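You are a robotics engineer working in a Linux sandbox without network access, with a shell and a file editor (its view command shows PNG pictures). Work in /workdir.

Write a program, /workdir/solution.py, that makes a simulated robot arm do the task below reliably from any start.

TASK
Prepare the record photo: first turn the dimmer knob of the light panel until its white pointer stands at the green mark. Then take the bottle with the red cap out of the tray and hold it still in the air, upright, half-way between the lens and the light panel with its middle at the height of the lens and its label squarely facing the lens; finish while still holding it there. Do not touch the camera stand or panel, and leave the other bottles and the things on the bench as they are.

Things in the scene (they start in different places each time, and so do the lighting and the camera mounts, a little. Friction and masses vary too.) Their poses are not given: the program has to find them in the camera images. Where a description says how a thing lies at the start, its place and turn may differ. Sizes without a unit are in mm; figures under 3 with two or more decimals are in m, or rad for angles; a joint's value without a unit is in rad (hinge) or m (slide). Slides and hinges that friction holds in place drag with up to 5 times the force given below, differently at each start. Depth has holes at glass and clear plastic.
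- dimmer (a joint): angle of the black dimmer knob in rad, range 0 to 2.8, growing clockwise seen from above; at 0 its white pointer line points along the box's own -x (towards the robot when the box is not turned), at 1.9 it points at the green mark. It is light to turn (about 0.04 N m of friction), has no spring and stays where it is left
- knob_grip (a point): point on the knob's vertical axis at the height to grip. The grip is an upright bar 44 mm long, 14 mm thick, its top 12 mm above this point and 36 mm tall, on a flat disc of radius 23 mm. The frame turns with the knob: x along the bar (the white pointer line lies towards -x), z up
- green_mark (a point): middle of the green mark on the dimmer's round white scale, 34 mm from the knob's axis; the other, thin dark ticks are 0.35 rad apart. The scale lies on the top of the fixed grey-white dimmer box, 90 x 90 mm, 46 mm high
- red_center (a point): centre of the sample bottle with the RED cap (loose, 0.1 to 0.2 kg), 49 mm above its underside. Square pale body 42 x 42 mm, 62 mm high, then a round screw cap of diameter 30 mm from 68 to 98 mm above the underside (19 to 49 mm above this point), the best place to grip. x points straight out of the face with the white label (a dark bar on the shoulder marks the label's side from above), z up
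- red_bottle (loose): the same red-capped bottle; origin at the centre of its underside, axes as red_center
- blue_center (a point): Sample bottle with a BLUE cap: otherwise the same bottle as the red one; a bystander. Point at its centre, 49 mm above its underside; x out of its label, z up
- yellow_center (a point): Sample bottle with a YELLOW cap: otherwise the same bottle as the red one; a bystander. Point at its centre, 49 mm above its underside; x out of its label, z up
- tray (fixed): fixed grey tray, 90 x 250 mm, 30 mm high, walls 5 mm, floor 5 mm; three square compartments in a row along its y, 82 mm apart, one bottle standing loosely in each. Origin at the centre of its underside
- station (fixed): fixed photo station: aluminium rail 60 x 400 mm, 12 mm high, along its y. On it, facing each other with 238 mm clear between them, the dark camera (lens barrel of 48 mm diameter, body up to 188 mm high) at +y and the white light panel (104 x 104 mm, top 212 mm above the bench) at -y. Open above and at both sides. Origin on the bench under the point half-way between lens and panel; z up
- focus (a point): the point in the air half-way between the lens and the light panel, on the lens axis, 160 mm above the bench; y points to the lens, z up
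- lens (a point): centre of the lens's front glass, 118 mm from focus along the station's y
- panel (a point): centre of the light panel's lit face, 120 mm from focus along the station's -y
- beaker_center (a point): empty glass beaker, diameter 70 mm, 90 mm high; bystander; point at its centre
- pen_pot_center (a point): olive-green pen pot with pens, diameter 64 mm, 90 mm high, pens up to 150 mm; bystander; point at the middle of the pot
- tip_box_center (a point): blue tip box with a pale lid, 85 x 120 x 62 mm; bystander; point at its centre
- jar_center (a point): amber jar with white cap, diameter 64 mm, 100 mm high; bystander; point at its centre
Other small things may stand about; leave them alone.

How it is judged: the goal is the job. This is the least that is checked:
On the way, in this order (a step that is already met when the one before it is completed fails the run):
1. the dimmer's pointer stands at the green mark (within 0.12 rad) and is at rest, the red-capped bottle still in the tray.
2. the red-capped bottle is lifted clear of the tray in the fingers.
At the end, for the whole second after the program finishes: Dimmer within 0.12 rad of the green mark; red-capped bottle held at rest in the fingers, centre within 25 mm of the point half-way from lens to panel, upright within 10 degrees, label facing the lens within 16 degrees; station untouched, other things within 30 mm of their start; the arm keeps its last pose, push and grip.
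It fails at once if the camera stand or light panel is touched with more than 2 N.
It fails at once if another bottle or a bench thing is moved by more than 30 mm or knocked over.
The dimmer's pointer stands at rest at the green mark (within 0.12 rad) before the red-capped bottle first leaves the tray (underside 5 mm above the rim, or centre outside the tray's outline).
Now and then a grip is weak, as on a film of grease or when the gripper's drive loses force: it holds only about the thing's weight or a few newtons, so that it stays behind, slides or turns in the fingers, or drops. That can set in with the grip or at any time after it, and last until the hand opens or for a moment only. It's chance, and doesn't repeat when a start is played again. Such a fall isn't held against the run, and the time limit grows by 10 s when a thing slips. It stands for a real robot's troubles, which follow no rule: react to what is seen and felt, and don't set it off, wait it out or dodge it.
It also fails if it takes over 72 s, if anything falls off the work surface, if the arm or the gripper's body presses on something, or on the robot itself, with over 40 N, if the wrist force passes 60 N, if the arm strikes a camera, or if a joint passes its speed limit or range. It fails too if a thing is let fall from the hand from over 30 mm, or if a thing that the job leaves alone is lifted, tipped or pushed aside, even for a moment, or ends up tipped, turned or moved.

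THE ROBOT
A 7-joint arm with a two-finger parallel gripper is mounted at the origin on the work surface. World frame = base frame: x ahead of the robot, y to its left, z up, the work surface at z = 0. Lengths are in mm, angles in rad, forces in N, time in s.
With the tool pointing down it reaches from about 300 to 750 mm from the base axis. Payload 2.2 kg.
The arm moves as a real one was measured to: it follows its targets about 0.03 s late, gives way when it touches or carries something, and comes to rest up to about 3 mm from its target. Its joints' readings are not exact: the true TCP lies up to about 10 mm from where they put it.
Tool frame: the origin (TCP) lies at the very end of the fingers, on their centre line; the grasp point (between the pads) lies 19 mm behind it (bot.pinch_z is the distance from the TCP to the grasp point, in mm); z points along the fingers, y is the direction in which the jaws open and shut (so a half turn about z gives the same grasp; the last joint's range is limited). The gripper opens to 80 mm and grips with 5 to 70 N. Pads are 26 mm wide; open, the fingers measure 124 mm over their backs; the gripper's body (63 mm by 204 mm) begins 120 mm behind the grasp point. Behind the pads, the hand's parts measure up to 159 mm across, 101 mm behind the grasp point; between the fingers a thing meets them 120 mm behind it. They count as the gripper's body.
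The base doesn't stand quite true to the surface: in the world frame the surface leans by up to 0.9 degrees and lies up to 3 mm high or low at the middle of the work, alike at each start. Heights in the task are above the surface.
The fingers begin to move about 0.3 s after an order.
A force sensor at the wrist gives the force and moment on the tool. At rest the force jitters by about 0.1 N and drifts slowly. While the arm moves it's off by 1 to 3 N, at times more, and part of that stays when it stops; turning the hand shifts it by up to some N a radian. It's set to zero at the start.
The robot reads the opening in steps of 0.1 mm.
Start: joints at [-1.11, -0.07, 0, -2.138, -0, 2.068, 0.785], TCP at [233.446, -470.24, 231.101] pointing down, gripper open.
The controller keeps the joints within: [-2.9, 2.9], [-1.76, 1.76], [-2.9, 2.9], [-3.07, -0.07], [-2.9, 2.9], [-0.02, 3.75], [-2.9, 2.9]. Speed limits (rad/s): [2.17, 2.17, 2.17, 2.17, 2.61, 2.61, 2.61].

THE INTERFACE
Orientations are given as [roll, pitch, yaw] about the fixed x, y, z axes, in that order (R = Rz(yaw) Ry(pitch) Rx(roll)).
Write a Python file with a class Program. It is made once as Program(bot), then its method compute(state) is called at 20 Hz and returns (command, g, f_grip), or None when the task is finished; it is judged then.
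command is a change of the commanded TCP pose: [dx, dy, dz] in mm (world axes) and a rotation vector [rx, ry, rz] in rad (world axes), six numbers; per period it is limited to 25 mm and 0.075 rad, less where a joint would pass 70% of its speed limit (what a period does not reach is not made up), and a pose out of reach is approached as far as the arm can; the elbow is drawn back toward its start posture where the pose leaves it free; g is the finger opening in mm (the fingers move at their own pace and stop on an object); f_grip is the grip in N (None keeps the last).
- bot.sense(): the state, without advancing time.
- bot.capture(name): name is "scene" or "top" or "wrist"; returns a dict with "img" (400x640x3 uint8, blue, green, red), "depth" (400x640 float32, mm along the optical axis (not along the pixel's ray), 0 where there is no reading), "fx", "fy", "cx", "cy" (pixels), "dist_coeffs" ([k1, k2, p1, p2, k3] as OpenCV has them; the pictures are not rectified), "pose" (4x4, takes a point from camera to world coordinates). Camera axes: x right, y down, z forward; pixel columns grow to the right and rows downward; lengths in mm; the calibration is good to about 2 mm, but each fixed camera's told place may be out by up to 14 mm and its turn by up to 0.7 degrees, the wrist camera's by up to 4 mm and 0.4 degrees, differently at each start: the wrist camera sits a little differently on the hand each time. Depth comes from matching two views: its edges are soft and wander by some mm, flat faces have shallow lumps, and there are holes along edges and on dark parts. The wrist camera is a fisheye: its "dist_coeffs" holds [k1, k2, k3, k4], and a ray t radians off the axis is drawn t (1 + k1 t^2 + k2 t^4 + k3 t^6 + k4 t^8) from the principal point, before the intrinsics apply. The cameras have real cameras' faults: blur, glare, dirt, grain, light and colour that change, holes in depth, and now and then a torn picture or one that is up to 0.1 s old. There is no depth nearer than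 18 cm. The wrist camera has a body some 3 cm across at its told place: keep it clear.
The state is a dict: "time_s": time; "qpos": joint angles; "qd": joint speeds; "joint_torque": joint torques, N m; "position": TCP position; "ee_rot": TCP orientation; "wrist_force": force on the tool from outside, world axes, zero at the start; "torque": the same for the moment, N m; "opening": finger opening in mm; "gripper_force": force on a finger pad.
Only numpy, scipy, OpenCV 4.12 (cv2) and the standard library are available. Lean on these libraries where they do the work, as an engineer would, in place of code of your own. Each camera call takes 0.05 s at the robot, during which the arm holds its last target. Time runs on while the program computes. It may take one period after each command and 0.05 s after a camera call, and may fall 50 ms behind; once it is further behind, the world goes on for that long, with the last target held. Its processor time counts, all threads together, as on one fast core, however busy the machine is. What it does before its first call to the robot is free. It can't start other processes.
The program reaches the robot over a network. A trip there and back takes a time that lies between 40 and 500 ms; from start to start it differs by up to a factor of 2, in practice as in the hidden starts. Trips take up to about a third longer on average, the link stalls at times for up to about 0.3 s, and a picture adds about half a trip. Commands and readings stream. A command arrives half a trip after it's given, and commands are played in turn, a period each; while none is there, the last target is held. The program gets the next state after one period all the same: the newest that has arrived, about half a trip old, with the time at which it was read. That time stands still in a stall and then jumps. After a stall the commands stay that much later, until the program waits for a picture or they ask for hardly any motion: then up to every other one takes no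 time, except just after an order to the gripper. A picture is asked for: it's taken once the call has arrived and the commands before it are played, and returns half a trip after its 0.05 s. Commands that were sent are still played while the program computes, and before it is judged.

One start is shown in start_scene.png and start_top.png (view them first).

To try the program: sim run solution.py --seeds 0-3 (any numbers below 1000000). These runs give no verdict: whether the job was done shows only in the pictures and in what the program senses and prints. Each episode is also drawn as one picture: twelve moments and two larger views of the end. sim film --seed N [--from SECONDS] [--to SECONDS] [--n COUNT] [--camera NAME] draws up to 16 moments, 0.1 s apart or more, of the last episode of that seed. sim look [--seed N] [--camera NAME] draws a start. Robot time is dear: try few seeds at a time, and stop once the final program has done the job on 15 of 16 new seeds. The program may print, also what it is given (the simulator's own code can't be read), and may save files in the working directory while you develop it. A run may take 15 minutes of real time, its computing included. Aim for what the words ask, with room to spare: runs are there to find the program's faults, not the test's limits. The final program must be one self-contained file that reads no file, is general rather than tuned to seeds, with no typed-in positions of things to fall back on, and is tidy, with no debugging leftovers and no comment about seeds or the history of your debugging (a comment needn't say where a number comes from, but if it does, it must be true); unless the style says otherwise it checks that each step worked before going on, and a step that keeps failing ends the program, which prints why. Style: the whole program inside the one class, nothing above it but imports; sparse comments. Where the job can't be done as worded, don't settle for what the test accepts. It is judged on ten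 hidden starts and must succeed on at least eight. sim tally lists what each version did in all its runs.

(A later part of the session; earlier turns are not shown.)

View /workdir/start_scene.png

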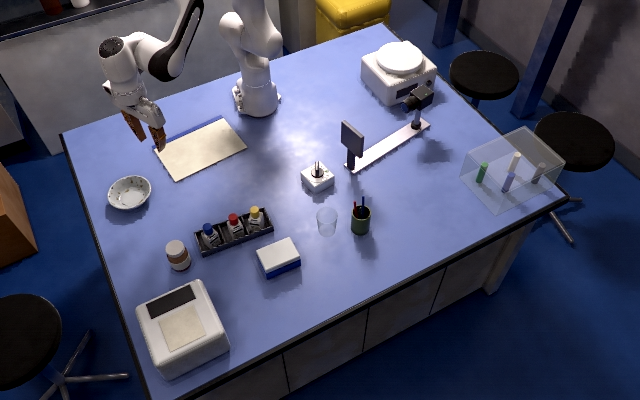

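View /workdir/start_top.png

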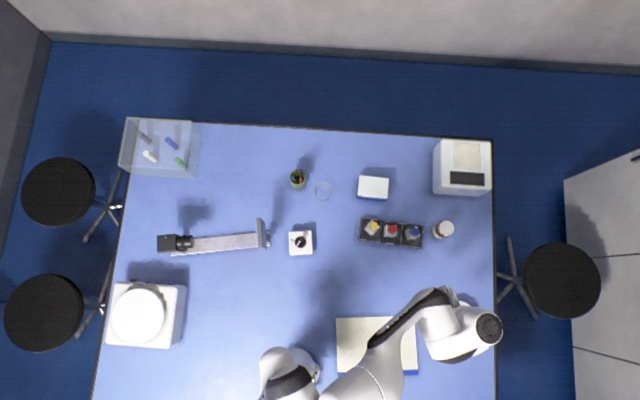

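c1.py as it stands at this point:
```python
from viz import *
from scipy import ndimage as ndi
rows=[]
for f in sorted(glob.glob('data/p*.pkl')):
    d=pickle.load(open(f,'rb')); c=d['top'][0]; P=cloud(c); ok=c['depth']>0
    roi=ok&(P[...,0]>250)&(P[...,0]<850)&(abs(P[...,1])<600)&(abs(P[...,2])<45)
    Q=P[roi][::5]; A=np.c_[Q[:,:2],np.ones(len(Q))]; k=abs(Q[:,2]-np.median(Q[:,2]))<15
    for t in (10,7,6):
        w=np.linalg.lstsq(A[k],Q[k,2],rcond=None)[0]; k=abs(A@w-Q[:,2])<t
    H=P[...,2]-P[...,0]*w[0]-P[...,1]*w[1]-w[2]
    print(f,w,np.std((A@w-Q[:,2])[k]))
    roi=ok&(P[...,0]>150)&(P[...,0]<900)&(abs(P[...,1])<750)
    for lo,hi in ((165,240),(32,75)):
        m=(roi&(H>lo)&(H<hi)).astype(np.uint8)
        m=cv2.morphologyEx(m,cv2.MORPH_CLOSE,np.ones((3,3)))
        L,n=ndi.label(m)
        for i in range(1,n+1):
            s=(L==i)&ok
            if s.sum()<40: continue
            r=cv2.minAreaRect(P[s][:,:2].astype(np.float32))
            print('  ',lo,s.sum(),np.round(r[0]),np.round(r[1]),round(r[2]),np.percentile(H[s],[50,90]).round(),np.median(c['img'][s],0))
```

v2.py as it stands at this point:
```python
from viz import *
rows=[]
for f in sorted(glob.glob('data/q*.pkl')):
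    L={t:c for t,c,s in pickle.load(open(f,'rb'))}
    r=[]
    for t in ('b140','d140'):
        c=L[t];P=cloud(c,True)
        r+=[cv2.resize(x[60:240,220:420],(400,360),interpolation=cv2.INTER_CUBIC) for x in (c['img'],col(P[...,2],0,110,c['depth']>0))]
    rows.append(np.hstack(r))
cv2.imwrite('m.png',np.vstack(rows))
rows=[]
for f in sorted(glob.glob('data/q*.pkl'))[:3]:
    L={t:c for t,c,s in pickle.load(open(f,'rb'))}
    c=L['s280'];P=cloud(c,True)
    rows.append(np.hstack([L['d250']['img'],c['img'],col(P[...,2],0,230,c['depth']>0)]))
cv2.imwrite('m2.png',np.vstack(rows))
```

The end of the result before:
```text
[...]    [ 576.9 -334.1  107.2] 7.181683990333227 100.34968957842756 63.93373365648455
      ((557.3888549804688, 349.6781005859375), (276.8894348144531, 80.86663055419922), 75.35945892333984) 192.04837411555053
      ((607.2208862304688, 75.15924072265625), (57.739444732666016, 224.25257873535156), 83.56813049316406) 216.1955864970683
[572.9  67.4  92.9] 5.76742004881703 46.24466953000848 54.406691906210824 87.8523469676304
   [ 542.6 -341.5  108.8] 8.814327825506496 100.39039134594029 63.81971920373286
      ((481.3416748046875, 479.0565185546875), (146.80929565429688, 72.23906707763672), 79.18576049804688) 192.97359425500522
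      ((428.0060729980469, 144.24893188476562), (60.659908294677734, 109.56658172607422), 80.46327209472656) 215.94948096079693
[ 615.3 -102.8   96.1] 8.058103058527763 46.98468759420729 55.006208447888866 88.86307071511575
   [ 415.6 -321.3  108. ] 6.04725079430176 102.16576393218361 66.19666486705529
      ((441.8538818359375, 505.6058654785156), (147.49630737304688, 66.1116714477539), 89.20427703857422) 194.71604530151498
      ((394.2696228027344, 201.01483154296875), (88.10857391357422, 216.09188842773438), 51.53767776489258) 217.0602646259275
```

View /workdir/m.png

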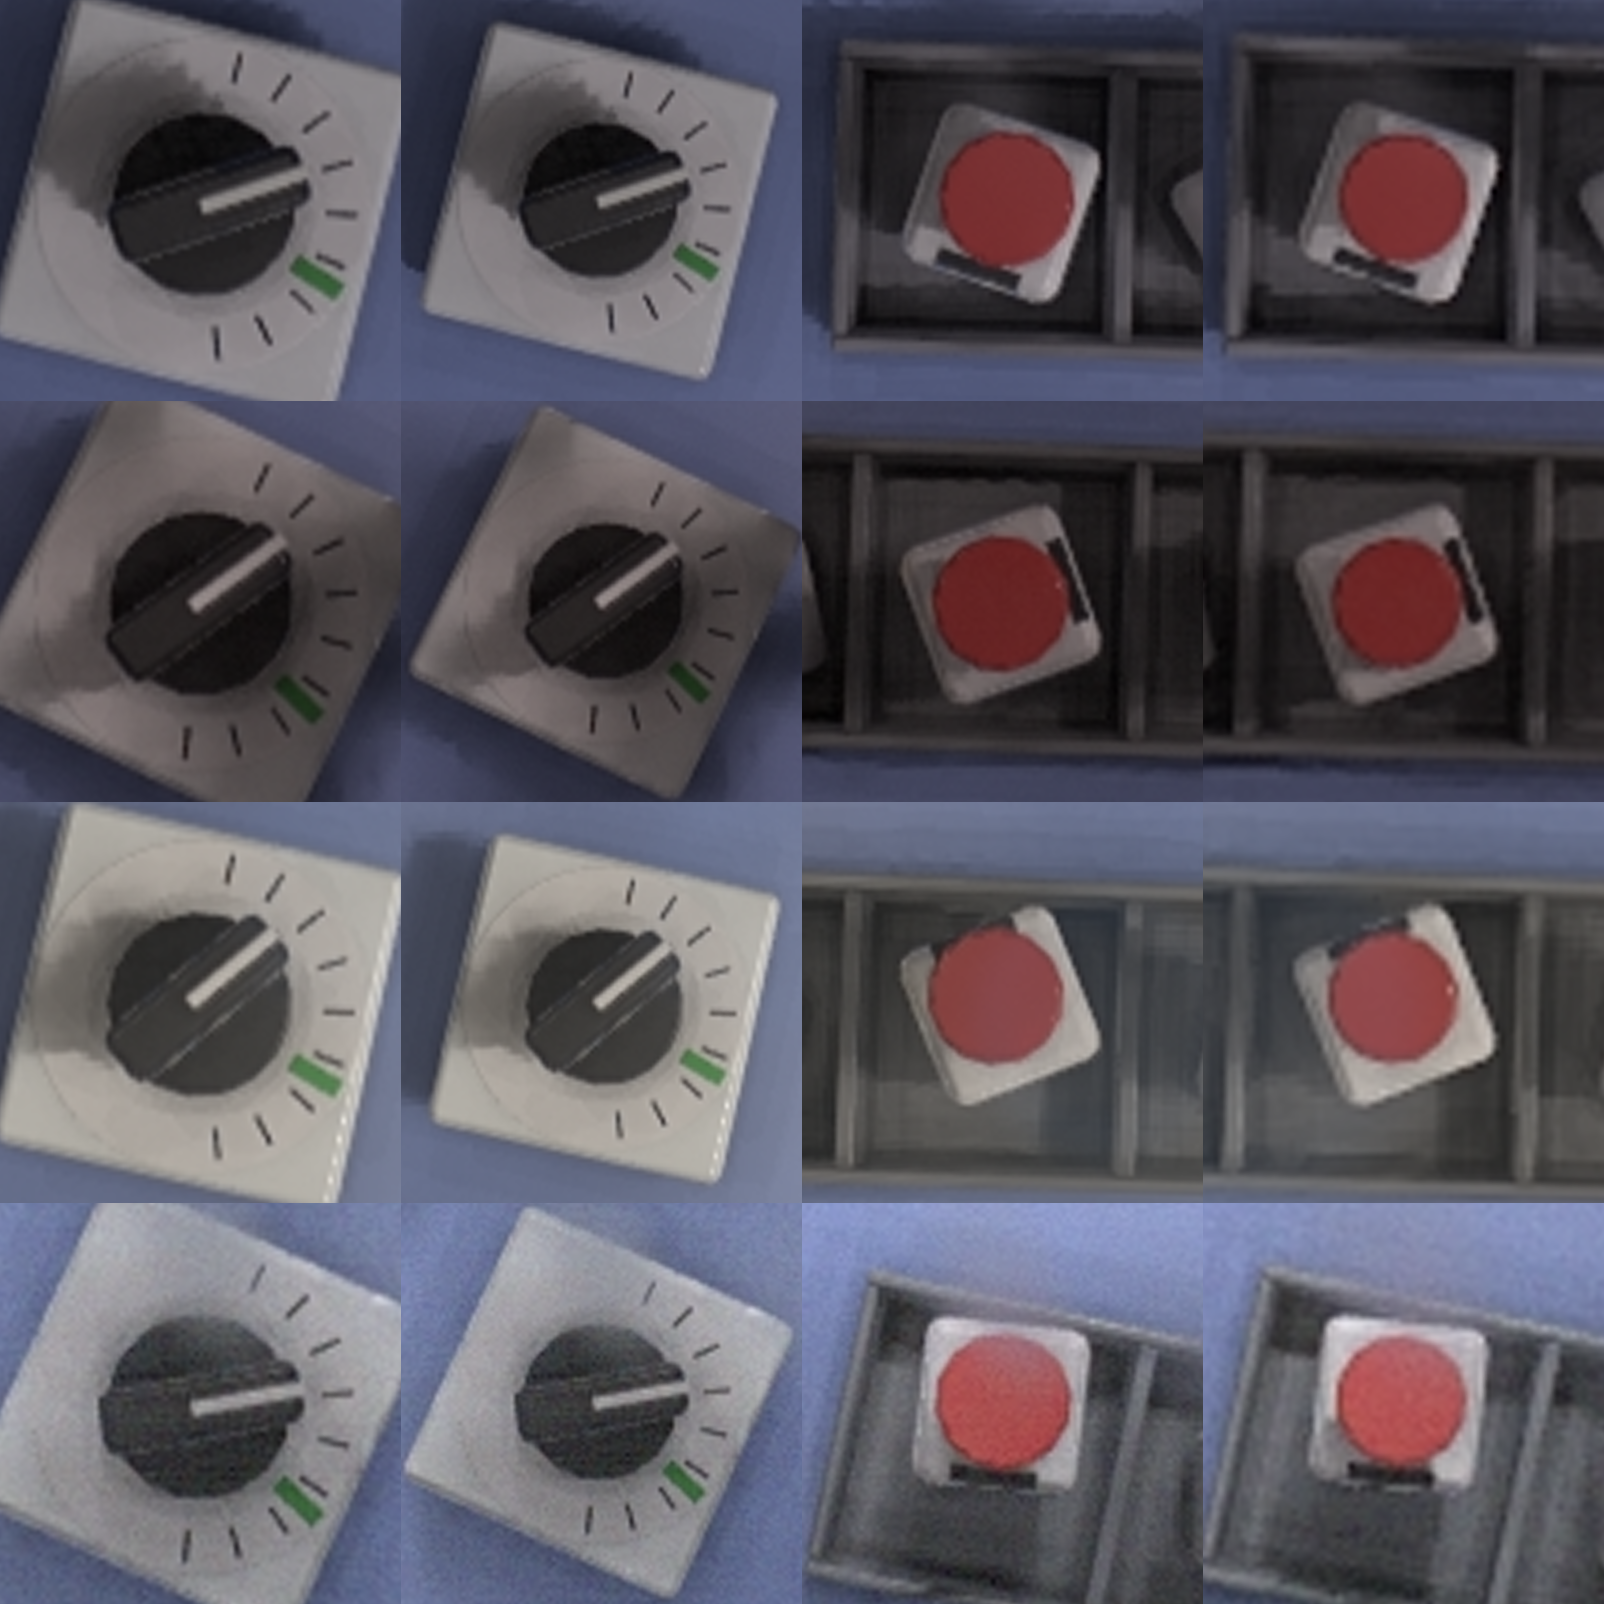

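```bash
cd /workdir; cat > solution.py <<'E'
import cv2
import numpy as np
from scipy import ndimage
from scipy.spatial.transform import Rotation


class Program:
    """Sets the dimmer, then holds the red-capped bottle in the photo station.

    A hand pose is [x, y, z, yaw, pitch] with the fingers down at pitch 0; yaw is not wrapped.
    Steps are generators that yield one motion command per period.
    """

    DT = 0.05
    TRAVEL_Z = 265.0
    MARGIN = 10.0
    WRIST_RANGE = 2.6
    BAR_RISE, DISC_RISE = 42.0, 8.0
    CAP_TOP, SHOULDER, CENTRE = 98.0, 62.0, 49.0
    CAP_BITE = 28.0
    KNOB_TOLERANCE = 0.05

    class Failure(Exception):
        pass

    def __init__(self, bot):
        self.bot = bot
        self.opening, self.grip = 60.0, 40.0
        self.rays = {}
        self.camera_error = np.zeros(3)
        self.stand = np.empty((0, 3))
        self.things = np.empty((0, 3))
        self.steps = self.job()

    def compute(self, state):
        self.state = state
        try:
            return next(self.steps), self.opening, self.grip
        except StopIteration:
            print("Done: dimmer at the mark, bottle held in front of the lens.")
        except self.Failure as why:
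            print("Giving up:", why)
        return None

    # ---- the job

    def job(self):
        self.pose = np.r_[self.state["position"], self.state["ee_rot"][2], 0.0]
        station, dimmer, bottle = yield from self.measure("top", self.read_bench, "the things on the bench")
        yield from self.survey_station(station)
        yield from self.set_dimmer(dimmer)
        yield from self.pick(bottle)
        yield from self.present()

    def survey_station(self, guess):
        yield from self.move(self.view_pose(guess, self.TRAVEL_Z + 15, 0.0))
        self.focus, self.lens_yaw, self.stand = yield from self.measure(
            "wrist", lambda v: self.read_station(v, guess), "the station")

    def set_dimmer(self, guess):
        yield from self.move(self.view_pose(guess, self.TRAVEL_Z, 0.0))
        far, pointer, mark = yield from self.measure("wrist", lambda v: self.read_dimmer(v, guess), "the dimmer")
        self.map_things(self.view, far, 40)
        yaw = self.plan_stroke(far, pointer, self.wrap(mark - pointer))[0][3]
        knob, pointer, mark = yield from self.inspect_dimmer(far, yaw, apart=1.0)

        # The knob has not moved between two views at different yaws: its apparent shift is the camera's mounting error.
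        first, second = self.rotation([0, 0, 0, 0, 0]).as_matrix(), self.rotation(self.pose).as_matrix()
        error = np.r_[np.linalg.solve((first - second)[:2, :2], (far - knob)[:2]), 0.0]
        if np.linalg.norm(error) < 10:
            self.camera_error = error
            knob = knob - second @ error
            self.focus, self.stand, self.things = (p - first @ error for p in (self.focus, self.stand, self.things))

        for _ in range(5):
            turn = self.wrap(mark - pointer)
            if abs(turn) < self.KNOB_TOLERANCE:
                return
            yield from self.turn_knob(*self.plan_stroke(knob, pointer, turn))
            knob, pointer, mark = yield from self.inspect_dimmer(knob, self.pose[3])
        if abs(self.wrap(mark - pointer)) >= self.KNOB_TOLERANCE:
            raise self.Failure("the dimmer's pointer does not come to the green mark")

    def inspect_dimmer(self, knob, yaw, apart=0.0):
        yield from self.travel(self.free_view(knob, knob[2] + 95, yaw, apart))
        return (yield from self.measure("wrist", lambda v: self.read_dimmer(v, knob), "the dimmer",
                                        lambda a, b: abs(self.wrap(a[1] - a[2] - b[1] + b[2])) < 0.03))

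    def plan_stroke(self, knob, pointer, turn):
        """Grip pose, turn and bar width for the longest stroke that keeps the hand clear of everything."""
        sweep = np.linspace(0, turn, 16)
        for margin, bite in ((self.MARGIN, 22), (self.MARGIN / 2, 12)):
            options = []
            for quarter in range(-4, 5):
                width = 44 if quarter % 2 else 14
                pose = np.r_[knob[:2], knob[2] + self.BAR_RISE - bite, pointer + quarter * np.pi / 2, 0]
                poses = [pose + [0, 0, 0, a, 0] for a in sweep]
                free = np.cumprod([self.wrist_ok(p) and self.clearance(p, width + 22) >= margin for p in poses]).sum()
                if free > 3:
                    cost = 5 * (len(sweep) - free) + 4 * (quarter % 2) + abs(pose[3] - self.pose[3])
                    options.append((cost, pose, sweep[free - 1], width))
            if options:
                return min(options, key=lambda o: o[0])[1:]
        raise self.Failure("there is no room to turn the knob without touching the station")

    def turn_knob(self, pose, turn, width):
        self.opening = width + 22
        yield from self.travel(pose + [0, 0, 40, 0, 0])
        if (yield from self.descend(pose)):
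            if abs((yield from self.close(35)) - width) < 5:
                yield from self.move(pose + [0, 0, 0, turn, 0], spin=0.9)
                yield from self.settle()
            yield from self.release(width + 22)
        yield from self.move(np.r_[pose[:2], pose[2] + 40, self.pose[3:]])

    def pick(self, guess):
        self.opening = 54.0
        yield from self.travel(self.view_pose(guess, self.TRAVEL_Z, 0.0))
        cap = yield from self.measure("wrist", lambda v: self.read_cap(v, guess), "the red cap")
        self.map_things(self.view, cap, 36)
        yield from self.travel(self.free_view(cap, cap[2] + 80, 0.0))
        cap, label = yield from self.measure("wrist", lambda v: self.read_bottle(v, cap), "the bottle's label",
                                             lambda a, b: abs(self.wrap(a[1] - b[1])) < 0.1)
        pose, self.final_yaw = self.plan_grasp(cap, label)
        yield from self.travel(pose + [0, 0, 50, 0, 0])
        yield from self.descend(pose)
        yield from self.close(50)
        self.look("wrist")
        yield from self.move(pose + [0, 0, 15, 0, 0])
        yield from self.settle()
        self.look("wrist")

    def plan_grasp(self, cap, label):
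        """Grip pose on the cap, and the hand's yaw that will then turn the label to the lens."""
        options = []
        for yaw in np.arange(-3.0, 4.5, np.pi / 24):
            pose = np.r_[cap[:2], cap[2] - self.CAP_BITE, yaw, 0]
            if not self.wrist_ok(pose):
                continue
            room = self.clearance(pose, self.opening)
            for final in yaw + self.wrap(self.lens_yaw - label) + np.array([-2, 0, 2]) * np.pi:
                if room > 3 and self.wrist_ok(np.r_[self.focus, final, 0]):
                    options.append((abs(final - yaw) + 0.5 * abs(yaw - self.pose[3]) - 0.3 * min(room, 25), pose, final))
        if not options:
            raise self.Failure("there is no room to grip the bottle")
        return min(options, key=lambda o: o[0])[1:]

    def present(self):
        hang = self.CAP_TOP - self.CAP_BITE
        goal = np.r_[self.focus[:2], self.focus[2] + hang - self.CENTRE, self.final_yaw, 0]
        high = self.stand[:, 2].max() + 25 + hang
        yield from self.move(np.r_[self.pose[:2], high, self.pose[3:]])
        yield from self.move(np.r_[goal[:2], high, goal[3:]])
        yield from self.move(goal)
        yield from self.settle()
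        self.look("wrist")
        self.look("top")
        self.look("scene")

    # ---- motion

    @staticmethod
    def wrap(angle):
        return (angle + np.pi) % (2 * np.pi) - np.pi

    @staticmethod
    def rotation(pose):
        return Rotation.from_euler("xyz", [np.pi, pose[4], pose[3]])

    def wrist_ok(self, pose):
        return abs(np.arctan2(pose[1], pose[0]) - pose[3] + np.pi / 4) < self.WRIST_RANGE

    @staticmethod
    def path(start, goal, shares):
        """Poses between two others, on an arc about the base."""
        ends = np.array([np.r_[np.hypot(*p[:2]), np.arctan2(p[1], p[0]), p[2:]] for p in (start, goal)])
        poses = ends[0] + np.outer(shares, ends[1] - ends[0])
        poses[:, :2] = poses[:, :1] * np.c_[np.cos(poses[:, 1]), np.sin(poses[:, 1])]
        return poses

    def move(self, goal, speed=450.0, spin=1.4, stop=None):
        """Smooth move; returns False if `stop` cut it short."""
        goal = np.asarray(goal, float)
        length = np.linalg.norm(np.diff(self.path(self.pose, goal, np.linspace(0, 1, 9))[:, :3], axis=0), axis=1).sum()
        swing = np.arctan2(goal[1], goal[0]) - np.arctan2(self.pose[1], self.pose[0])
        change = goal[3:] - self.pose[3:]
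        angle = max(np.linalg.norm(change), abs(swing - change[0]) / 1.15, abs(swing) * 1.15)
        duration = max(1.5 * length / speed, np.sqrt(length / 300), 1.5 * angle / spin, np.sqrt(angle), self.DT)
        t = np.linspace(0, 1, int(np.ceil(duration / self.DT)) + 1)[1:]
        for pose in self.path(self.pose, goal, t * t * (3 - 2 * t)):
            if stop and stop():
                return False
            command = np.r_[pose[:3] - self.pose[:3], (self.rotation(pose) * self.rotation(self.pose).inv()).as_rotvec()]
            self.pose = pose
            yield command
        return True

    def lag(self):
        turn = self.rotation(self.pose) * Rotation.from_euler("xyz", self.state["ee_rot"]).inv()
        return np.r_[self.pose[:3] - self.state["position"], turn.as_rotvec()]

    def settle(self):
        """Wait until the arm is at rest, at its target if it gets there."""
        rest, last = 0.0, self.state["time_s"]
        for _ in range(60):
            yield np.zeros(6)
            now = self.state["time_s"]
            rest = rest + now - last if np.abs(self.state["qd"]).max() < 0.03 else 0.0
            last, lag = now, self.lag()
            if rest > (0.04 if np.linalg.norm(lag[:3]) < 3.5 and np.linalg.norm(lag[3:]) < 0.015 else 0.8):
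                return

    def arrive(self):
        """Settle in free air and make up whatever the controller left out of the last moves."""
        for _ in range(3):
            yield from self.settle()
            lag = self.lag()
            if np.linalg.norm(lag[:3]) < 3.5 and np.linalg.norm(lag[3:]) < 0.015:
                return
            count = int(4 + np.linalg.norm(lag[:3]) / 5 + np.linalg.norm(lag[3:]) / 0.02)
            for _ in range(count):
                yield lag / count
        raise self.Failure("the arm does not reach its target")

    def travel(self, goal):
        """Go to a pose with an empty hand, rising on the way as far as the known obstacles need."""
        if np.linalg.norm(goal[:2] - self.pose[:2]) > 180:
            heights = [self.TRAVEL_Z]
        else:
            heights = np.r_[np.arange(max(goal[2], self.pose[2]), self.TRAVEL_Z, 30), self.TRAVEL_Z]
        width = max(self.opening, self.state["opening"])
        for z in heights:
            start, end = (np.r_[p[:2], z, p[3:]] for p in (self.pose, goal))
            if all(self.clearance(p, width) >= self.MARGIN for p in self.path(start, end, np.linspace(0, 1, 20))):
                break
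        for pose in (start, end, goal):
            if np.abs(pose - self.pose).max() > 0.01:
                yield from self.move(pose)

    def descend(self, goal):
        """Slow last approach; backs off and returns False if the hand meets something."""
        yield from self.arrive()
        for _ in range(40):
            if abs(self.state["opening"] - self.opening) < 3:
                break
            yield np.zeros(6)
        start, force = self.pose, self.state["wrist_force"]

        def blocked():
            return np.linalg.norm(self.state["wrist_force"] - force) > 9

        if (yield from self.move(goal, speed=80, stop=blocked)):
            yield from self.settle()
            if not blocked():
                return True
        yield from self.move(start)
        return False

    def close(self, force):
        """Close the fingers and return the opening at which they stop."""
        self.grip, self.opening = force, 0.0
        history = [(self.state["time_s"], self.state["opening"])]
        for _ in range(60):
            yield np.zeros(6)
            now, opening = self.state["time_s"], self.state["opening"]
            earlier = [o for t, o in history if t < now - 0.14]
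            history.append((now, opening))
            if earlier and opening < history[0][1] - 3 and abs(earlier[-1] - opening) < 0.3:
                break
        return opening

    def release(self, opening):
        self.opening = opening
        for _ in range(60):
            yield np.zeros(6)
            if self.state["opening"] > opening - 4:
                return
        raise self.Failure("the fingers do not open")

    # ---- obstacles

    def map_things(self, view, target, radius):
        """Keep the tops of whatever stands around the target."""
        points, depth = view["points"], view["depth"]
        kernel = np.ones((3, 3), np.uint8)
        smooth = cv2.dilate(depth, kernel) - cv2.erode(np.where(depth > 0, depth, 1e4).astype(np.float32), kernel) < 25
        distance = np.linalg.norm(points[..., :2] - target[:2], axis=2)
        points = points[smooth & (distance > radius) & (distance < 240) & (points[..., 2] > 55) & (points[..., 2] < 235)]
        cells, index, count = np.unique(np.round(points[:, :2] / 4), axis=0, return_inverse=True, return_counts=True)
        tops = np.zeros(len(cells))
        np.maximum.at(tops, index.ravel(), points[:, 2])
        self.things = np.c_[cells * 4, tops][count > 1]

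    def clearance(self, pose, opening):
        """Least distance from the hand, pointing down, to the obstacles, each taken as a column."""
        points = np.vstack([self.stand, self.things]) - pose[:3]
        x, y, z = self.rotation(pose).inv().apply(points).T
        half = opening / 2
        # centre x, centre y, half sizes in x and y, start behind the TCP: finger tips, fingers, their mounts, body, camera
        parts = ((0, 0, 13, half + 8, 0), (0, 0, 13, half + 14, 25), (0, 0, 14, half + 22, 55),
                 (0, 0, 20, half + 40, 112), (0, 0, 32, 102, 139), (73, 18, 20, 20, 167))
        return min(np.linalg.norm(np.maximum([abs(x - cx) - hx, abs(y - cy) - hy, z + back], 0), axis=0).min()
                   for cx, cy, hx, hy, back in parts)

    def view_pose(self, target, z, yaw):
        """Pose that puts the wrist camera straight above the target."""
        pose = np.r_[target[:2], z, yaw, 0.0]
        pose[:2] -= self.rotation(pose).apply([73, 18, 0])[:2]
        return pose

    def free_view(self, target, z, yaw, apart=0.0):
        """Lowest viewing pose from z up that has room, near the given yaw and at least `apart` from yaw 0."""
        for height in np.r_[np.arange(z, self.TRAVEL_Z, 40), self.TRAVEL_Z]:
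            for turn in sorted(np.arange(-3, 3.1, 0.25), key=abs):
                pose = self.view_pose(target, height, yaw + turn)
                if (abs(self.wrap(pose[3])) >= apart and self.wrist_ok(pose) and 320 < np.hypot(*pose[:2]) < 720
                        and self.clearance(pose, 66) > 2 * self.MARGIN):
                    return pose
        raise self.Failure("there is no free place to look from")

    # ---- cameras

    def look(self, name):
        view = self.bot.capture(name)
        view["K"] = np.array([[view["fx"], 0, view["cx"]], [0, view["fy"], view["cy"]], [0, 0, 1]])
        view["pose"] = np.array(view["pose"], float)
        if name not in self.rays:
            pixels = np.mgrid[:640, :400].T.reshape(-1, 1, 2).astype(np.float32)
            undistort = cv2.fisheye.undistortPoints if name == "wrist" else cv2.undistortPoints
            rays = undistort(pixels, view["K"], np.asarray(view["dist_coeffs"])).reshape(400, 640, 2)
            self.rays[name] = np.dstack([rays, np.ones((400, 640), np.float32)])
        if name == "wrist":
            view["pose"][:3, 3] -= self.rotation(self.pose).apply(self.camera_error)
        depth = np.where(view["depth"] > 0, view["depth"], np.float32("nan"))
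        view["points"] = cv2.transform(self.rays[name] * depth[..., None], view["pose"][:3])
        self.view = view
        return view

    def measure(self, camera, read, what, agree=None):
        """Result of `read` on a picture; with `agree`, only once two pictures give the same."""
        yield from self.arrive()
        results = []
        for _ in range(5):
            yield np.zeros(6)
            result = read(self.look(camera))
            if result is not None:
                if agree is None or any(agree(result, other) for other in results):
                    return result
                results.append(result)
        raise self.Failure(f"cannot make out {what}")

    @staticmethod
    def sample(view, image, points):
        """Values of a wrist image at world points given as a grid."""
        local = (points - view["pose"][:3, 3]) @ view["pose"][:3, :3]
        pixels = cv2.fisheye.distortPoints((local[..., :2] / local[..., 2:]).reshape(-1, 1, 2),
                                           view["K"], np.asarray(view["dist_coeffs"]))
        return cv2.remap(image, pixels.reshape(*points.shape[:2], 2).astype(np.float32), None, cv2.INTER_LINEAR)

    @staticmethod
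    def polar(centre, angles, radii):
        x, y = np.outer(np.cos(angles), radii), np.outer(np.sin(angles), radii)
        return np.dstack([x, y, 0 * x]) + centre

    @staticmethod
    def near(view, centre, radius):
        with np.errstate(invalid="ignore"):
            return cv2.magnitude(*(view["points"][..., i] - np.float32(centre[i]) for i in (0, 1))) < radius

    @staticmethod
    def bench_plane(points):
        """Coefficients w of the bench's height, z = w . [x, y, 1]."""
        points = points[abs(points[:, 2]) < 45][::7]
        rows, z = np.c_[points[:, :2], np.ones(len(points))], points[:, 2]
        keep = abs(z - np.median(z)) < 12
        for limit in (8, 6, 5):
            w = np.linalg.lstsq(rows[keep], z[keep], rcond=None)[0]
            keep = abs(rows @ w - z) < limit
        return w

    @staticmethod
    def redness(image):
        b, g, r = cv2.split(image.astype(np.float32))
        return (r - np.maximum(g, b) - 1.5 * np.maximum(g - b, 0)) / (r + 20)

    @staticmethod
    def clusters(points, cell, least):
        """Groups of points that hang together in plan view."""
        if len(points) == 0:
            return []
        index = tuple(((points[:, :2] - points[:, :2].min(0)) / cell).astype(int).T)
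        count = np.zeros((index[0].max() + 1, index[1].max() + 1))
        np.add.at(count, index, 1)
        labels, n = ndimage.label(count > 1, np.ones((3, 3)))
        groups = [points[labels[index] == i] for i in range(1, n + 1)]
        return [g for g in groups if len(g) >= least]

    def station_parts(self, points, least):
        """The camera's and the panel's points among points (x, y, height) higher than the other things."""
        groups = self.clusters(points, 10, least)
        tops = [np.percentile(g[:, 2], 90) for g in groups]
        pairs = [(abs(np.linalg.norm(np.median(a, 0)[:2] - np.median(b, 0)[:2]) - 305) + abs(top_a - 188) + abs(top_b - 207), i, j)
                 for i, (a, top_a) in enumerate(zip(groups, tops)) for j, (b, top_b) in enumerate(zip(groups, tops))]
        if not pairs or min(pairs)[0] > 60:
            return None
        return groups[min(pairs)[1]], groups[min(pairs)[2]]

    def read_bench(self, view):
        """Rough places of station, dimmer and red cap from the top camera."""
        points, image = view["points"], view["img"]
        x, y, z = points.transpose(2, 0, 1)
        area = (x > 250) & (np.hypot(x, y) < 900) & (abs(y) < 700)
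        w = self.bench_plane(points[area])
        height = z - w[0] * x - w[1] * y - w[2]
        tall = area & (height > 165) & (height < 235)
        parts = self.station_parts(np.c_[x[tall], y[tall], height[tall]], 40)
        if parts is None:
            return None
        camera, panel = (np.median(p, 0) for p in parts)
        station = panel + (camera - panel) * 0.42

        scale = view["fx"] / np.median(view["depth"][area])
        reach = int(45 * scale)
        radius = np.hypot(*np.mgrid[-reach:reach + 1, -reach:reach + 1]) / scale

        def mean(values, inner, outer):
            kernel = ((radius >= inner) & (radius < outer)).astype(np.float32)
            return cv2.filter2D(values.astype(np.float32), -1, kernel / kernel.sum())

        def best(score, least):
            peak = np.unravel_index(np.argmax(score), score.shape)
            patch = tuple(slice(max(i - 2, 0), i + 3) for i in peak)
            if score[peak] < least or not area[patch].any():
                return None
            return view["pose"][:3, :3] @ self.rays["top"][peak] * np.median(view["depth"][patch][area[patch]]) + view["pose"][:3, 3]

        pale = image[..., 2]
        contrast = 1 - mean(pale, 0, 20) / (mean(pale, 28, 42) + 1)
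        dimmer = best(contrast * mean(area & (abs(height - 46) < 13), 26, 40) ** 2, 0.2)
        cap = best(mean(self.redness(image), 0, 13) * np.minimum(1, 2 * mean(area & (abs(height - 90) < 30), 0, 18)), 0.1)
        return None if dimmer is None or cap is None else (station, dimmer, cap)

    def read_station(self, view, guess):
        """Focus point, direction to the lens, and the tops of camera and panel as obstacles."""
        points = view["points"][self.near(view, guess, 300)]
        w = self.bench_plane(points)
        points = np.c_[points[:, :2], points[:, 2] - points[:, :2] @ w[:2] - w[2]]
        parts = self.station_parts(points[(points[:, 2] > 165) & (points[:, 2] < 230)], 150)
        if parts is None:
            return None
        camera, panel = (p[:, :2] for p in parts)
        axis = np.median(camera, 0) - np.median(panel, 0)
        for _ in range(2):
            axis /= np.linalg.norm(axis)
            side = np.array([axis[1], -axis[0]])
            lens, face = (np.percentile(p @ side, [3, 97]).mean() * side + along * axis for p, along in
                          ((camera, np.percentile(camera @ axis, 1)), (panel, np.percentile(panel @ axis, 70))))
            axis = np.percentile(camera @ side, [3, 97]).mean() * side + np.median(camera @ axis) * axis - face
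        axis /= np.linalg.norm(axis)
        if abs(np.linalg.norm(lens - face) - 238) > 15 or abs(np.ptp(np.percentile(panel @ side, [1, 99])) - 104) > 15:
            return None
        focus = (lens + face) / 2
        stand = [(*(focus + u * side + v * axis), top)
                 for half, near, far, top in ((52, -134, -118, 212), (30, 118, 245, 188))
                 for u in np.linspace(-half, half, 14) for v in np.arange(near, far + 1, 8)]
        stand, focus = np.array(stand), np.r_[focus, 160]
        stand[:, 2] += stand[:, :2] @ w[:2] + w[2]
        focus[2] += focus[:2] @ w[:2] + w[2]
        return focus, np.arctan2(axis[1], axis[0]), stand

    def read_dimmer(self, view, guess):
        """Knob axis at the height of the scale, direction of the pointer, direction of the green mark."""
        points = view["points"][self.near(view, guess, 130)]
        bench = np.percentile(points[:, 2], 25)
        bars = self.clusters(points[abs(points[:, 2] - bench - 88) < 9], 4, 60)
        bars = [b for b in bars if np.linalg.norm(b.mean(0)[:2] - guess[:2]) < 45]
        if not bars:
            return None
        centre = max(bars, key=len).mean(0).astype(float)
        radius = np.linalg.norm(points[:, :2] - centre[:2], axis=1)
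        centre[2] = np.median(points[(radius > 28) & (radius < 42), 2])

        image = view["img"].astype(np.float32)
        grey = image.mean(2)
        angles, radii = np.radians(np.arange(0, 360, 5)), np.arange(15, 31, 0.25)
        rows = np.c_[np.cos(angles), np.sin(angles), np.ones(len(angles))]
        for _ in range(3):
            profile = np.log(self.sample(view, grey, self.polar(centre + [0, 0, self.DISC_RISE], angles, radii)) + 15)
            edge = radii[ndimage.gaussian_filter1d(profile, 3, axis=1, order=1).argmax(1)]
            keep = np.ones(len(angles), bool)
            for limit in (2.5, 1.5, 1.0, 0.7):
                fit = np.linalg.lstsq(rows[keep], edge[keep], rcond=None)[0]
                keep = abs(rows @ fit - edge) < limit
            centre[:2] += fit[:2]
        if keep.mean() < 0.45 or abs(fit[2] - 23) > 2.5:
            return None

        angles = np.radians(np.arange(360))
        b, g, r = self.sample(view, image, self.polar(centre, angles, np.arange(31, 38))).mean(1).T
        green = (g - (r + b) / 2) / (g + 20)
        mark = self.peak(angles, green, 0.08)
        top = centre + [0, 0, self.BAR_RISE]
        bright = self.sample(view, grey, self.polar(top, angles, np.arange(8, 18))).mean(1)
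        pointer = self.peak(angles, bright / np.median(bright), 0.4)
        if mark is None or pointer is None:
            return None

        # The line's own slant is free of any error in the axis or the height.
        along, across = np.arange(3, 19, 0.5), np.arange(-4.5, 4.6, 0.25)
        strip = self.sample(view, grey, self.grid(top, pointer, along, across))
        weight = np.maximum(strip - (strip.max(1, keepdims=True) + 2 * strip.min(1, keepdims=True)) / 3, 0) + 1e-6
        slant = np.polyfit(along, weight @ across / weight.sum(1), 1)[0]
        return centre, self.wrap(pointer + slant), mark

    @staticmethod
    def grid(centre, yaw, along, across):
        u, v = np.meshgrid(along, across, indexing="ij")
        return np.dstack([u * np.cos(yaw) - v * np.sin(yaw), u * np.sin(yaw) + v * np.cos(yaw), 0 * u]) + centre

    def peak(self, angles, values, least):
        """Middle of the highest bump on a circle, or None if it stands out too little."""
        values = values - np.median(values)
        top = values.argmax()
        if values[top] < least:
            return None
        offset = self.wrap(angles - angles[top])
        weight = np.maximum(values - values[top] / 2, 0) * (abs(offset) < 0.4)
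        return self.wrap(angles[top] + weight @ offset / weight.sum())

    def read_cap(self, view, guess):
        """Middle of the red cap's top."""
        red = (self.redness(view["img"]) > 0.15) & self.near(view, guess, 70)
        groups = self.clusters(view["points"][red], 4, 60)
        if not groups:
            return None
        cap = max(groups, key=len)
        cap = cap[cap[:, 2] > np.percentile(cap[:, 2], 70) - 4]
        centre = np.r_[cap[:, :2].mean(0), np.median(cap[:, 2])].astype(float)
        span = np.arange(-24, 24.1, 0.5)
        points = self.grid(centre, 0, span, span)
        red = self.sample(view, self.redness(view["img"]), points)
        disc = ndimage.binary_fill_holes(red > 0.5 * np.percentile(red, 85))
        if not 500 < disc.sum() / 4 < 1100:
            return None
        return points[disc].mean(0)

    def read_bottle(self, view, guess):
        """Cap and label direction of the upright bottle, seen from straight above."""
        cap = self.read_cap(view, guess)
        if cap is None:
            return None
        shoulder = cap - [0, 0, self.CAP_TOP - self.SHOULDER]
        pale = np.log(view["img"][..., 1].astype(np.float32) + 20)
        level = np.nan_to_num(1 - np.minimum(abs(view["points"][..., 2] - shoulder[2]) / 20, 1), nan=0.3).astype(np.float32)
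        cue = pale + level
        angles = np.radians(np.arange(0, 360, 1.5))
        flanks = np.r_[-16:-9, 10:17]
        edge = np.array([self.sample(view, cue, self.grid(shoulder, a, [18.5, 19.5, 22.5, 23.5], flanks)).mean(1) for a in angles])
        square = angles[(edge @ [1, 1, -1, -1]).reshape(4, -1).sum(0).argmax()]
        sides = square + np.arange(4) * np.pi / 2
        strips = [self.sample(view, pale, self.grid(shoulder, a, [17.5, 18.5, 19.5], np.r_[-16:-12, -9:-4, 5:10, 13:17])).mean(0)
                  for a in sides]
        dark = np.array([s[:4].mean() + s[-4:].mean() - 2 * s[4:-4].mean() for s in strips]) / 2
        if dark.max() - np.sort(dark)[-2] < 0.15:
            return None
        return cap, self.wrap(sides[dark.argmax()])
E
cat > off.py <<'E'
import pickle,glob,numpy as np,time
from solution import Program
class Bot:
    def capture(s,n): return dict(s.c)
b=Bot(); P=Program(b); P.pose=np.zeros(5)
np.set_printoptions(precision=3,suppress=True,linewidth=150)
def L(c,n): b.c=c; return P.look(n)
for f in sorted(glob.glob('data/p*.pkl')):
    d=pickle.load(open(f,'rb'))
    for c in d['top']: print(P.read_bench(L(c,'top')))
for f in sorted(glob.glob('data/q*.pkl')):
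    D={t:c for t,c,s in pickle.load(open(f,'rb'))}
    t=time.time(); s,d,c=P.read_bench(L(D['top'],'top')); print(f,time.time()-t)
    t=time.time(); r=P.read_station(L(D['s280'],'wrist'),s); print(r and r[:2],time.time()-t)
    for k in ('d250','d140'): t=time.time(); print(P.read_dimmer(L(D[k],'wrist'),d),time.time()-t)
    for k in ('b240','b140'): t=time.time(); print(P.read_bottle(L(D[k],'wrist'),c),time.time()-t)
E
python3 off.py
```

```text
(array([427.479, 303.347, 191.052]), array([528.012, -86.397,  77.693]), array([ 590.434, -396.864,  100.631]))
(array([429.714, 300.823, 190.038]), array([527.685, -86.397,  79.973]), array([ 589.071, -395.319,  107.853]))
(array([459.78 , 293.974, 190.234]), array([571.348,  68.674,  91.529]), array([ 548.8  , -329.723,  116.752]))
(array([458.479, 293.996, 189.527]), array([569.683,  71.712,  97.925]), array([ 548.226, -329.177,  119.849]))
(array([619.559, 177.429, 191.023]), array([472.892,  52.564,  63.225]), array([ 641.656, -223.543,   78.387]))
(array([616.782, 175.701, 190.862]), array([469.657,  53.045,  58.519]), array([ 637.889, -227.282,   77.069]))
(array([601.282, 252.738, 193.009]), array([497.375,  73.255,  57.15 ]), array([ 421.999, -166.351,   77.991]))
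(array([607.156, 251.696, 192.923]), array([496.488,  72.746,  63.185]), array([ 421.799, -166.182,   80.07 ]))
(array([422.695, 312.302, 190.737]), array([ 604.272, -100.581,   72.556]), array([ 415.677, -319.638,   96.686]))
(array([422.337, 312.445, 191.231]), array([ 604.248, -100.579,   72.665]), array([ 415.646, -319.58 ,   97.008]))
(array([563.247, 232.061, 193.754]), array([544.381, -11.964,  58.171]), array([ 572.671, -331.528,   77.912]))
(array([561.815, 233.411, 194.323]), array([544.077, -15.854,  59.182]), array([ 572.717, -331.571,   77.673]))
data/q531.pkl 0.2728605270385742
(array([434.593, 309.802, 164.632]), np.float64(1.6000511535225939)) 0.038073062896728516
(array([538.609, -82.473,  53.419]), np.float64(1.8963461581862333), np.float64(0.9999517726753204)) 0.016086101531982422
(array([538.327, -81.541,  53.147]), np.float64(1.8943228269330579), np.float64(0.9992242496583064)) 0.016002655029296875
(array([ 590.097, -393.441,  112.34 ]), np.float64(-0.3665191429188095)) 0.03252863883972168
(array([ 590.445, -392.621,  112.088]), np.float64(-0.3403392041388944)) 0.032965898513793945
data/q551.pkl 0.2602055072784424
(array([563.733, 226.952, 162.711]), np.float64(1.4774114959358926)) 0.0137786865234375
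(array([555.753, -18.846,  49.439]), np.float64(2.2077534080378385), np.float64(0.793696906772011)) 0.014972925186157227
(array([555.086, -17.577,  49.508]), np.float64(2.2052479933547247), np.float64(0.7927039724421334)) 0.015528678894042969
(array([ 576.76 , -334.91 ,  107.535]), np.float64(1.8849555921538759)) 0.03251338005065918
(array([ 576.693, -333.744,  107.555]), np.float64(1.911135530933791)) 0.032196998596191406
data/q577.pkl 0.2663605213165283
(array([452.483, 289.5  , 163.687]), np.float64(1.401842156177587)) 0.01462864875793457
(array([574.419,  65.817,  52.634]), np.float64(2.2658588602449843), np.float64(1.0241828757873597)) 0.015169858932495117
(array([573.533,  67.267,  52.001]), np.float64(2.2623156463444243), np.float64(1.0223712825539293)) 0.015537738800048828
(array([ 542.402, -342.854,  109.511]), np.float64(-2.7750735106709836)) 0.03300070762634277
(array([ 542.326, -341.465,  109.255]), np.float64(-2.7750735106709836)) 0.03411722183227539
data/q608.pkl 0.26831626892089844
(array([432.339, 313.746, 163.991]), np.float64(1.5190504672782867)) 0.015937328338623047
(array([ 616.202, -104.296,   54.732]), np.float64(1.7581504057625237), np.float64(0.8140806281641235)) 0.015497922897338867
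(array([ 615.879, -103.207,   55.042]), np.float64(1.7602817343485562), np.float64(0.8090295500069393)) 0.01584315299987793
(array([ 415.888, -322.228,  108.172]), np.float64(-0.13089969389957545)) 0.03575849533081055
(array([ 416.262, -321.364,  108.231]), np.float64(-0.13089969389957545)) 0.03553962707519531
```

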